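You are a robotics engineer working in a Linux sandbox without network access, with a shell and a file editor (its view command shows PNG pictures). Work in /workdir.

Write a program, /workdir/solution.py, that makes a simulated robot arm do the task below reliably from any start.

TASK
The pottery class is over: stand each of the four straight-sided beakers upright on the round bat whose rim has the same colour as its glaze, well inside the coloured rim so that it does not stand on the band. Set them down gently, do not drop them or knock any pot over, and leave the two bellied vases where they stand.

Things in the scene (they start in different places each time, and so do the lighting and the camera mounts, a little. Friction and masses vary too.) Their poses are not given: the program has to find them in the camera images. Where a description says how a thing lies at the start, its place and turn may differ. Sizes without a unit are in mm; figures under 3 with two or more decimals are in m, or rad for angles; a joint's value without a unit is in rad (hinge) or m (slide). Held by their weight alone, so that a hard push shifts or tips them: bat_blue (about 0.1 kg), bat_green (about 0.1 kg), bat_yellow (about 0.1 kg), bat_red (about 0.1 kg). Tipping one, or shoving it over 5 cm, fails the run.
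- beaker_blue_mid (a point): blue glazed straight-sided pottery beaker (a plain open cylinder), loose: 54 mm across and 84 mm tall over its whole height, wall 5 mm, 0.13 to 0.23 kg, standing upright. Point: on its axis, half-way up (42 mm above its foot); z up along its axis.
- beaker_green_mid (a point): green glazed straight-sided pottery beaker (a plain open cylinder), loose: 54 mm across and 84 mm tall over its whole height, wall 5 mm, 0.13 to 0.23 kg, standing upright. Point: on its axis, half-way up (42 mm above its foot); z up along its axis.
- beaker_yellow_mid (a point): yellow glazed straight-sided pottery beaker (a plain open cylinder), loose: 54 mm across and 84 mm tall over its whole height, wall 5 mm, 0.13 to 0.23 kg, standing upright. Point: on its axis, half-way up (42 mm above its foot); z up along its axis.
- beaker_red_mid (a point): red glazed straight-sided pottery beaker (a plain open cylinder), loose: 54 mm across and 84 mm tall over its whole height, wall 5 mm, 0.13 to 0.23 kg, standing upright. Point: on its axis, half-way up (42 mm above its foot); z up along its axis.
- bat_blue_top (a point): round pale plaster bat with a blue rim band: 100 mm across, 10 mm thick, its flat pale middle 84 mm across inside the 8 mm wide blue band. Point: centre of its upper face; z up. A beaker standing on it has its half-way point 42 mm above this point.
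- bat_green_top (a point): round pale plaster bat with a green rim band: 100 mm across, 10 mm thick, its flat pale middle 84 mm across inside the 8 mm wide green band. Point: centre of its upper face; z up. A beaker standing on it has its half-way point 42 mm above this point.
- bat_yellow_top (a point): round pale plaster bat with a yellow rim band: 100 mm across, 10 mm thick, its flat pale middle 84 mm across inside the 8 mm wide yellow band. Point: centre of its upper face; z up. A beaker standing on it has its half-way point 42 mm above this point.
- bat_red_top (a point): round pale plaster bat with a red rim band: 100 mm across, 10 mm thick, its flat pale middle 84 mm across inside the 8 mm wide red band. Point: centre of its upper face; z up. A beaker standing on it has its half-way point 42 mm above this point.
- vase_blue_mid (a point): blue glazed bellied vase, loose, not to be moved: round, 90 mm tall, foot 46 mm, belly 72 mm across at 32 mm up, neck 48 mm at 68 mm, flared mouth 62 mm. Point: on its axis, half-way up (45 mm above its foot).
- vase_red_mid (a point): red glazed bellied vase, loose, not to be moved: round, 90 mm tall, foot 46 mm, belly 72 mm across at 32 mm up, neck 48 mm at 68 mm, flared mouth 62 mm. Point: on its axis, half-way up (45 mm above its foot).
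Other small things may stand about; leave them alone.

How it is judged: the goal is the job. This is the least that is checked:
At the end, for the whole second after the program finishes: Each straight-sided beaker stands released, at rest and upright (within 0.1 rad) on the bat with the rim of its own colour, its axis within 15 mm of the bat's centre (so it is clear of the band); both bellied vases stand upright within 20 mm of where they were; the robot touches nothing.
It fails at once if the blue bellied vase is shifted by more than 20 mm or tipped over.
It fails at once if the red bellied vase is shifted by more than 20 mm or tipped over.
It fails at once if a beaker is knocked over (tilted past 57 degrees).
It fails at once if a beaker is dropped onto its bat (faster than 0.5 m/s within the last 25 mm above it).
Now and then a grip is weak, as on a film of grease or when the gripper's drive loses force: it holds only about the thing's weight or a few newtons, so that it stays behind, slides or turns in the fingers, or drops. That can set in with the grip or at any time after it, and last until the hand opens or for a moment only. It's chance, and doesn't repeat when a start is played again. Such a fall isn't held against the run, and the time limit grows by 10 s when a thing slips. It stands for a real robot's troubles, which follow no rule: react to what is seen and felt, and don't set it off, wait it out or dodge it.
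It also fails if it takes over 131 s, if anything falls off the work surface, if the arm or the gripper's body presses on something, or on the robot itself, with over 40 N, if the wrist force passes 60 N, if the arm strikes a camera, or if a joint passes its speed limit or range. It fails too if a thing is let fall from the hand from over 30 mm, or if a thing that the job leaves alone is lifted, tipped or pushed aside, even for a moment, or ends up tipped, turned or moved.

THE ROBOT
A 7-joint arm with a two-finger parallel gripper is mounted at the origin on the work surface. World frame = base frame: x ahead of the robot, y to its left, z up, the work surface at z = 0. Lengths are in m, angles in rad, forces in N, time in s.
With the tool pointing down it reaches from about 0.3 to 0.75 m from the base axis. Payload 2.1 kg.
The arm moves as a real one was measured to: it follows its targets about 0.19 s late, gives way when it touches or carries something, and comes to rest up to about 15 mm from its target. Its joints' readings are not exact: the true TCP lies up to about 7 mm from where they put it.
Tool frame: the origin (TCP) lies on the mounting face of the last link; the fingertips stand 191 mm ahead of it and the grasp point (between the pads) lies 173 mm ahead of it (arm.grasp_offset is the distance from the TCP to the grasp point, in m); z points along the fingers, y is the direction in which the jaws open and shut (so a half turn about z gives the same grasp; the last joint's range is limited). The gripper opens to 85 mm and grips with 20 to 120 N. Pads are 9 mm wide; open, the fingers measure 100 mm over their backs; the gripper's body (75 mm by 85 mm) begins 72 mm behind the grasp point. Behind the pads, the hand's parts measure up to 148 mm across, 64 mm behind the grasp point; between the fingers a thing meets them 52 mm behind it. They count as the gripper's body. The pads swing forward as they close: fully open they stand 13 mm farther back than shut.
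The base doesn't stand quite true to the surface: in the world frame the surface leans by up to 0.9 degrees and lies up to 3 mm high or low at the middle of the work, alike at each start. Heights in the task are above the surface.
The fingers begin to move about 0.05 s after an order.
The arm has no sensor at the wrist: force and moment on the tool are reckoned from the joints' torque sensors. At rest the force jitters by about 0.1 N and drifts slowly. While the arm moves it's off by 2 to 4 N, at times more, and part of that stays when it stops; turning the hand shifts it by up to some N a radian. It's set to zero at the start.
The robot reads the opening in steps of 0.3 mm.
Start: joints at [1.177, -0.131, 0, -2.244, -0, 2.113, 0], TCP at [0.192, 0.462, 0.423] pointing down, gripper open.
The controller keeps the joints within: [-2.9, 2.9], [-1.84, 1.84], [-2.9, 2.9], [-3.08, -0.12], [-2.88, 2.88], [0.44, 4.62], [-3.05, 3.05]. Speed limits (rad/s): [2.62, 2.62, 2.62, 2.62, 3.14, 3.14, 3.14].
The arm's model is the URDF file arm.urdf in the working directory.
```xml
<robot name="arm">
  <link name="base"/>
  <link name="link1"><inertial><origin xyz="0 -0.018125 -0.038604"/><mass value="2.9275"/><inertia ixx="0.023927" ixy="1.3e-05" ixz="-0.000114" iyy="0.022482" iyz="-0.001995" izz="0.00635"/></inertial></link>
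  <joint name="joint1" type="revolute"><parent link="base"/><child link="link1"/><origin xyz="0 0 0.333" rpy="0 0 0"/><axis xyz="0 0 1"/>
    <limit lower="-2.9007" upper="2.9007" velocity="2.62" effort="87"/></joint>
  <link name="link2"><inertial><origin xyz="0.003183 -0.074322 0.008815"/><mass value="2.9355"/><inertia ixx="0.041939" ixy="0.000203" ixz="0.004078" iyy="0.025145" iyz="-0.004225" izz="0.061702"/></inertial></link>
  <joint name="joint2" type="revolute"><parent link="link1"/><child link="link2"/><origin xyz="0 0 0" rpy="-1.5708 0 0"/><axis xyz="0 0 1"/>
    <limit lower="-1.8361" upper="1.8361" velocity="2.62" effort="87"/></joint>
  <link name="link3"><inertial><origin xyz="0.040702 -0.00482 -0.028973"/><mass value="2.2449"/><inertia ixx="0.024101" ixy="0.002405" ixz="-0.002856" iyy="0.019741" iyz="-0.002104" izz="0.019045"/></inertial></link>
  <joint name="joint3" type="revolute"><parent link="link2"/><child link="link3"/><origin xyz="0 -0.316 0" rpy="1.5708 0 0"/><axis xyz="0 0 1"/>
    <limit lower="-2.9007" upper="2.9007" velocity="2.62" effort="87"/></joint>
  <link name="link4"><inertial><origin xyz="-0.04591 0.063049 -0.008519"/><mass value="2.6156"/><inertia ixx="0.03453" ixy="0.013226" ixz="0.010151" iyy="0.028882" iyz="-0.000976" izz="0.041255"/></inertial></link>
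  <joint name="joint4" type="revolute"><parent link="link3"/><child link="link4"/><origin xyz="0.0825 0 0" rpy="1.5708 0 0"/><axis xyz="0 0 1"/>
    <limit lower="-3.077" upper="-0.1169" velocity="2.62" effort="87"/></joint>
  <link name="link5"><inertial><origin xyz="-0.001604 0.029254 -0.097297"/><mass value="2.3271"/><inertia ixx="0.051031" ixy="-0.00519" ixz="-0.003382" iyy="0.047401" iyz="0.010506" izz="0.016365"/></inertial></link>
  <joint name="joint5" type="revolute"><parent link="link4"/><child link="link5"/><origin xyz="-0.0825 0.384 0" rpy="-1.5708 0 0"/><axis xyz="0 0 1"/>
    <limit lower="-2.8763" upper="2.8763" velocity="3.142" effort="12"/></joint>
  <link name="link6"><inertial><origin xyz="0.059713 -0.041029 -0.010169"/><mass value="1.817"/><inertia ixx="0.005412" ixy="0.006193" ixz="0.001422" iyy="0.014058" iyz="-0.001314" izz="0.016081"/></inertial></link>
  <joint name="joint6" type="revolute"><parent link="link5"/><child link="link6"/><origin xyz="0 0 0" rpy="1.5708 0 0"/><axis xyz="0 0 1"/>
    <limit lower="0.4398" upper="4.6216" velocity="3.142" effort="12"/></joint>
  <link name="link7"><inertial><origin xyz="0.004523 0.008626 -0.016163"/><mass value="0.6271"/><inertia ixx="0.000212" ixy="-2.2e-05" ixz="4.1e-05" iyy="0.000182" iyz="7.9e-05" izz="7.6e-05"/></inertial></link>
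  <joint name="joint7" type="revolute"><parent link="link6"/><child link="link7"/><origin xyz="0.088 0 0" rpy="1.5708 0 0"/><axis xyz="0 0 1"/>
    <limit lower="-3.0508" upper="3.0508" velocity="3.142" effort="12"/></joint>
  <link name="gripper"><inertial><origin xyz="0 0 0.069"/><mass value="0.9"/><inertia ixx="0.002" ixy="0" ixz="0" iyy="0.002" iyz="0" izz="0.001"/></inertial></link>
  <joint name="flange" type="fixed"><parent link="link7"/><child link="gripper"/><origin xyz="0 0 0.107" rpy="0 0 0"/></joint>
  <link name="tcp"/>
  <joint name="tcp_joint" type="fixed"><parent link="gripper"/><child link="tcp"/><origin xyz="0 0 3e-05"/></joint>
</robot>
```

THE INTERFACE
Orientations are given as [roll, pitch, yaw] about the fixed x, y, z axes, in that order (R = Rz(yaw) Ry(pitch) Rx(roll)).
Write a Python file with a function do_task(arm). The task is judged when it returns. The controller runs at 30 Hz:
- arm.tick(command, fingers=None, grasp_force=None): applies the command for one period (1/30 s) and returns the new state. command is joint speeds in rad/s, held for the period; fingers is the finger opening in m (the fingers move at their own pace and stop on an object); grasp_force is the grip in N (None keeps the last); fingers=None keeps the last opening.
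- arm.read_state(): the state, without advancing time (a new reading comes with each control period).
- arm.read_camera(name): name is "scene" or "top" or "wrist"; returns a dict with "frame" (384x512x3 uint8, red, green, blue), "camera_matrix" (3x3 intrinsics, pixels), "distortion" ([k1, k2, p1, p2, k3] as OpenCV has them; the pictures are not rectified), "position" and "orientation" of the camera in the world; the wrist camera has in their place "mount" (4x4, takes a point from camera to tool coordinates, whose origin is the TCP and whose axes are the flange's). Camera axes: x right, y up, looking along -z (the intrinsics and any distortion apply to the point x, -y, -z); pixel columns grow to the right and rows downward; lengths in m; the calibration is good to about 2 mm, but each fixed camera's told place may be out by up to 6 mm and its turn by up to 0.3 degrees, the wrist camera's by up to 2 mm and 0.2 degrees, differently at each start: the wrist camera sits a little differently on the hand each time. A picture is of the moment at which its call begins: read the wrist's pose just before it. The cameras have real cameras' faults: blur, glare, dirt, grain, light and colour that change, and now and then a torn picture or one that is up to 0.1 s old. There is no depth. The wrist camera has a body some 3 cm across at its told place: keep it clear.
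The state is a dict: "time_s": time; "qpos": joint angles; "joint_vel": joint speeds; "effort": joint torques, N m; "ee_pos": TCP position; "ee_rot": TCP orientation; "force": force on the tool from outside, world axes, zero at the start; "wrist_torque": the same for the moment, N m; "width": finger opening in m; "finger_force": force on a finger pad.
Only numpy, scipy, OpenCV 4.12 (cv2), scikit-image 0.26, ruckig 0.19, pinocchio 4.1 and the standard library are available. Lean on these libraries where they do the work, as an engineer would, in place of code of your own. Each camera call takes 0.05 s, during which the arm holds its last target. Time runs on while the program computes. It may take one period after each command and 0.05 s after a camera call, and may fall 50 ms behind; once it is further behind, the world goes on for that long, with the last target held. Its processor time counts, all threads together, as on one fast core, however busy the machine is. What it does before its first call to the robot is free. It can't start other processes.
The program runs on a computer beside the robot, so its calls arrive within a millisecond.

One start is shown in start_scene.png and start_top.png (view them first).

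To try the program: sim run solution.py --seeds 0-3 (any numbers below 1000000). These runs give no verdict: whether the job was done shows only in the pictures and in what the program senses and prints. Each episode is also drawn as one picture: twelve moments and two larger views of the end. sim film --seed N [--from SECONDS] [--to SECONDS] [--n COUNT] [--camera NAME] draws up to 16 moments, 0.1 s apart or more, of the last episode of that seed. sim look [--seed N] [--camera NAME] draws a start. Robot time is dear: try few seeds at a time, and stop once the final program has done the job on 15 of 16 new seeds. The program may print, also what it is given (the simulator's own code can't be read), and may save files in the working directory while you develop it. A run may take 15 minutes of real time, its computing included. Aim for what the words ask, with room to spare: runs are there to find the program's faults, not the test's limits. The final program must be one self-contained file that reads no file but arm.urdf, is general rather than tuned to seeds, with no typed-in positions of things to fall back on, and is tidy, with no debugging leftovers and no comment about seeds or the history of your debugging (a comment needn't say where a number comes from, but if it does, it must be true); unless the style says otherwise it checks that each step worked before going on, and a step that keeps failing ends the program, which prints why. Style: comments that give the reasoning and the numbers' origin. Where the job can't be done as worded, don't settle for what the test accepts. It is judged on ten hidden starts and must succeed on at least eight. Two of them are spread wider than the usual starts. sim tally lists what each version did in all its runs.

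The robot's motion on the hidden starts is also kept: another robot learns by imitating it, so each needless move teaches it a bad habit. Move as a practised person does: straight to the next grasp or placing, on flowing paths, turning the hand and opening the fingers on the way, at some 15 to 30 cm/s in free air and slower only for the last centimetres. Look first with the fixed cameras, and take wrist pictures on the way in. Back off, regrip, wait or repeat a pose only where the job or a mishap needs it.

View /workdir/start_scene.png

View /workdir/start_top.png

```bash
cd /workdir; ls -la; sim --help; sim run --help; sim look --help; sim film --help; nproc; python3 -V
```

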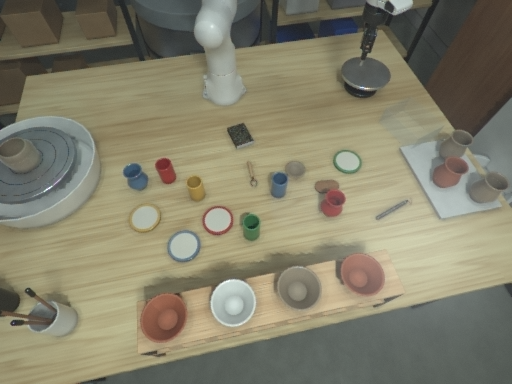

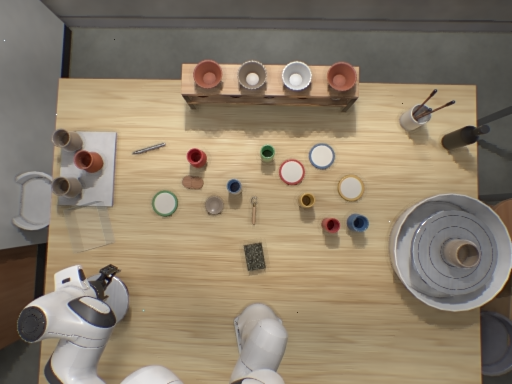

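```text
total 464
drwxr-xr-x  3 agent agent   4096 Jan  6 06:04 .
drwxr-xr-x 23 root  root    4096 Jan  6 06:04 ..
-rw-r--r--  1 agent agent   3547 Jan  1  1970 arm.urdf
drwxr-xr-x  2 agent agent   4096 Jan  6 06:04 pics
-rw-r--r--  1 agent agent 248060 Jan  1  1970 start_scene.png
-rw-r--r--  1 agent agent 205585 Jan  1  1970 start_top.png
usage: sim [-h] {run,look,film,tally} ...

positional arguments:
  {run,look,film,tally}

options:
  -h, --help            show this help message and exit
usage: sim run [-h] [--seeds SEEDS] [--film] program

positional arguments:
  program

options:
  -h, --help     show this help message and exit
  --seeds SEEDS
  --film
usage: sim look [-h] [--seed SEED] [--camera CAMERA]

options:
  -h, --help       show this help message and exit
  --seed SEED
  --camera CAMERA
usage: sim film [-h] [--seed SEED] [--from START] [--to STOP] [--n N]
                [--camera CAMERA]

options:
  -h, --help       show this help message and exit
  --seed SEED
  --from START
  --to STOP
  --n N
  --camera CAMERA
4
Python 3.13.15
```

```bash
cd /workdir; for s in 0 1 2 3; do sim look --seed $s; done; sim look --seed 0 --camera wrist; sim look --seed 0 --camera top; ls -la pics; sim tally
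```

```text
picture: /workdir/pics/look_1.png
picture: /workdir/pics/look_2.png
picture: /workdir/pics/look_3.png
picture: /workdir/pics/look_4.png
picture: /workdir/pics/look_5.png
picture: /workdir/pics/look_6.png
total 1480
drwxr-xr-x 2 agent agent   4096 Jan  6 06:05 .
drwxr-xr-x 3 agent agent   4096 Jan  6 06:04 ..
-rw-r--r-- 1 agent agent 324432 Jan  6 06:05 look_1.png
-rw-r--r-- 1 agent agent 249141 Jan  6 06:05 look_2.png
-rw-r--r-- 1 agent agent 252863 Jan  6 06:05 look_3.png
-rw-r--r-- 1 agent agent 258440 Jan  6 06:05 look_4.png
-rw-r--r-- 1 agent agent 212320 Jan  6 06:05 look_5.png
-rw-r--r-- 1 agent agent 197911 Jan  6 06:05 look_6.png
no runs yet
```

View /workdir/pics/look_1.png

View /workdir/pics/look_2.png

View /workdir/pics/look_5.png

View /workdir/pics/look_6.png

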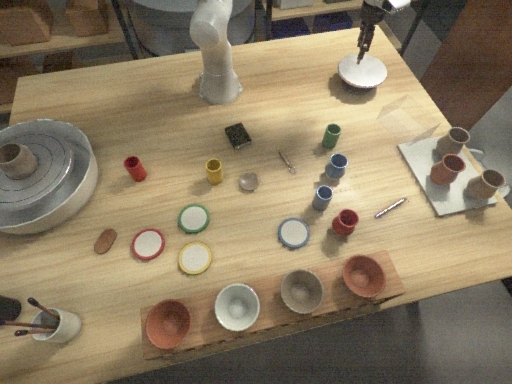

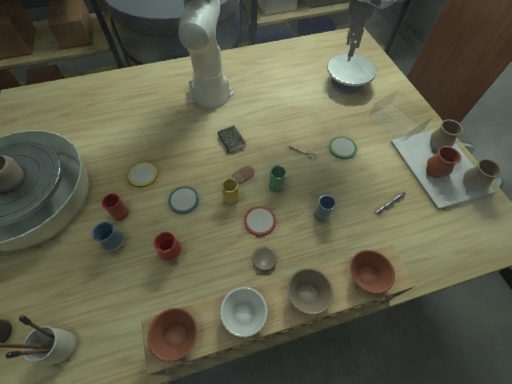

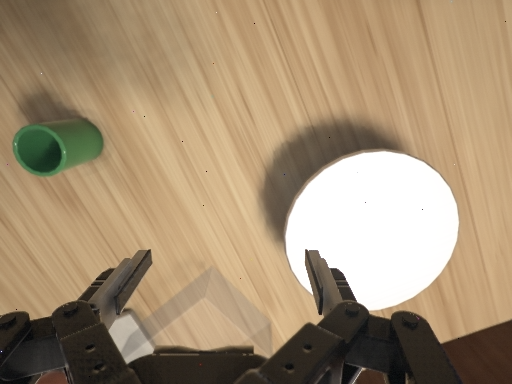

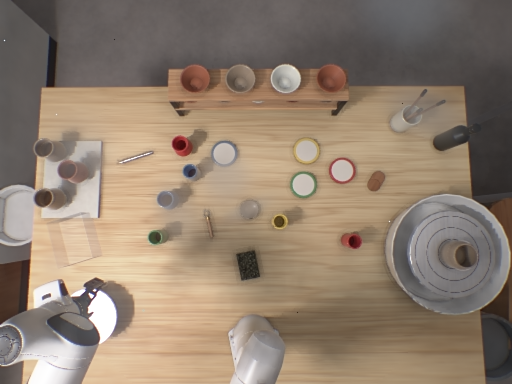

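```bash
cd /workdir; mkdir -p data; cat > probe.py <<'E'
import pickle, time, os, numpy as np
def do_task(arm):
    d={'state':arm.read_state(),'go':arm.grasp_offset}
    for k in range(3):
        for n in ('top','scene','wrist'):
            d[n,k]=arm.read_camera(n)
    i=len(os.listdir('data'))
    pickle.dump(d,open('data/s_%d.pkl'%time.time_ns(),'wb'))
    np.set_printoptions(precision=4,suppress=True)
    print(d['state'],dir(arm))
    for n in ('top','scene','wrist'):
        print(n,{k:v for k,v in d[n,0].items() if k!='frame'})
E
time sim run probe.py --seeds 0-1; ls data
```

```text
seed 0: ran (1.75 s)
  peaks (forces smoothed over 0.04 s; joint_speed as a share of its limit): {'wrist_N': 0.05, 'joint_speed': 0.0}
  printed:
    {'time_s': 0.0, 'qpos': array([ 1.177 , -0.1319, -0.    , -2.243 , -0.    ,  2.1127,  0.    ]), 'joint_vel': array([-0.0007, -0.0001, -0.0005, -0.0001,  0.0002,  0.0014, -0.    ]), 'effort': array([ -0.0947, -25.9513,  -0.1744,  23.017 ,   0.683 ,   2.3596,
            -0.0033]), 'ee_pos': array([0.1919, 0.4618, 0.4235]), 'ee_rot': array([-3.1416, -0.0016,  1.177 ]), 'force': array([0., 0., 0.]), 'wrist_torque': array([-0.0031, -0.002 , -0.0047]), 'finger_force': 0.0, 'width': 0.085475} ['MotionError', '__class__', '__delattr__', '__dict__', '__dir__', '__doc__', '__eq__', '__format__', '__ge__', '__getattribute__', '__getstate__', '__gt__', '__hash__', '__init__', '__init_subclass__', '__le__', '__lt__', '__module__', '__ne__', '__new__', '__reduce__', '__reduce_ex__', '__repr__', '__setattr__', '__sizeof__', '__str__', '__subclasshook__', '__weakref__', 'grasp_offset', 'read_camera', 'read_state', 'tick']
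    top {'camera_matrix': array([[313.448,   0.   , 255.484],
           [  0.   , 313.032, 190.444],
           [  0.   ,   0.   ,   1.   ]]), 'distortion': array([-0.0513,  0.063 , -0.0003,  0.0013, -0.0217]), 'position': array([0.4285, 0.0036, 1.2022]), 'orientation': array([ 0.0905, -0.0101, -1.5781])}
    scene {'camera_matrix': array([[304.576,   0.   , 250.172],
           [  0.   , 304.272, 190.58 ],
           [  0.   ,   0.   ,   1.   ]]), 'distortion': array([0., 0., 0., 0., 0.]), 'position': array([ 0.9999, -0.1034,  0.9233]), 'orientation': array([0.5203, 0.0048, 1.3385])}
    wrist {'camera_matrix': array([[315.032,   0.   , 258.732],
           [  0.   , 314.68 , 194.02 ],
           [  0.   ,   0.   ,   1.   ]]), 'distortion': array([-0.0515,  0.0548, -0.    ,  0.0002, -0.0177]), 'mount': array([[-0.0005, -0.9567, -0.2912, -0.0821],
           [-1.    ,  0.0006, -0.0003, -0.017 ],
           [ 0.0005,  0.2912, -0.9567,  0.0204],
           [ 0.    ,  0.    ,  0.    ,  1.    ]])}
seed 1: ran (1.75 s)
  peaks (forces smoothed over 0.04 s; joint_speed as a share of its limit): {'wrist_N': 0.05, 'joint_speed': 0.0}
  printed:
    {'time_s': 0.0, 'qpos': array([ 1.177 , -0.1319, -0.    , -2.243 ,  0.    ,  2.1127, -0.    ]), 'joint_vel': array([-0.0006,  0.0001,  0.0008,  0.0005,  0.0003,  0.0009,  0.0001]), 'effort': array([ -0.0897, -25.9141,  -0.1565,  23.0613,   0.7161,   2.3739,
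            -0.0039]), 'ee_pos': array([0.1919, 0.4618, 0.4234]), 'ee_rot': array([-3.1416, -0.0016,  1.177 ]), 'force': array([0., 0., 0.]), 'wrist_torque': array([ 0.0046, -0.0105,  0.0031]), 'finger_force': 0.0, 'width': 0.085475} ['MotionError', '__class__', '__delattr__', '__dict__', '__dir__', '__doc__', '__eq__', '__format__', '__ge__', '__getattribute__', '__getstate__', '__gt__', '__hash__', '__init__', '__init_subclass__', '__le__', '__lt__', '__module__', '__ne__', '__new__', '__reduce__', '__reduce_ex__', '__repr__', '__setattr__', '__sizeof__', '__str__', '__subclasshook__', '__weakref__', 'grasp_offset', 'read_camera', 'read_state', 'tick']
    top {'camera_matrix': array([[313.448,   0.   , 255.484],
           [  0.   , 313.032, 190.444],
           [  0.   ,   0.   ,   1.   ]]), 'distortion': array([-0.0513,  0.063 , -0.0003,  0.0013, -0.0217]), 'position': array([0.4111, 0.0144, 1.2232]), 'orientation': array([ 0.1001, -0.0053, -1.5909])}
    scene {'camera_matrix': array([[304.576,   0.   , 250.172],
           [  0.   , 304.272, 190.58 ],
           [  0.   ,   0.   ,   1.   ]]), 'distortion': array([0., 0., 0., 0., 0.]), 'position': array([ 1.0025, -0.1252,  0.8851]), 'orientation': array([0.5446, 0.0028, 1.2817])}
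    wrist {'camera_matrix': array([[315.032,   0.   , 258.732],
           [  0.   , 314.68 , 194.02 ],
           [  0.   ,   0.   ,   1.   ]]), 'distortion': array([-0.0515,  0.0548, -0.    ,  0.0002, -0.0177]), 'mount': array([[-0.0005, -0.9567, -0.2912, -0.0821],
           [-1.    ,  0.0006, -0.0003, -0.017 ],
           [ 0.0005,  0.2912, -0.9567,  0.0204],
           [ 0.    ,  0.    ,  0.    ,  1.    ]])}
2 run
s_1799215554433276359.pkl
s_1799215554630080188.pkl

real	0m5.084s
user	0m0.026s
sys	0m0.008s
```

```bash
cd /workdir; sim run probe.py --seeds 2-19 >/dev/null; i=0; for f in $(ls data/s_*); do mv $f data/start$i.pkl; i=$((i+1)); done; ls data
cat > mont.py <<'E'
import pickle,cv2,numpy as np
for cam,crop in (('top',(slice(100,290),slice(100,412))),('scene',(slice(100,290),slice(70,400)))):
  for g in range(2):
    ims=[cv2.resize(pickle.load(open(f'data/start{i}.pkl','rb'))[cam,0]['frame'][crop],None,fx=2,fy=2,interpolation=cv2.INTER_CUBIC) for i in range(g*10,g*10+10)]
    ims+= [ims[0]*0]*2
    m=np.vstack([np.hstack(ims[r*3:r*3+3]) for r in range(4)])
    cv2.imwrite(f'pics/m_{cam}{g}.png',m[...,::-1])
E
python3 mont.py
```

View /workdir/pics/m_top0.png

View /workdir/pics/m_scene0.png

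View /workdir/pics/m_top1.png

View /workdir/pics/m_scene1.png

```text
start0.pkl
start1.pkl
start10.pkl
start11.pkl
start12.pkl
start13.pkl
start14.pkl
start15.pkl
start16.pkl
start17.pkl
start18.pkl
start19.pkl
start2.pkl
start3.pkl
start4.pkl
start5.pkl
start6.pkl
start7.pkl
start8.pkl
start9.pkl
```

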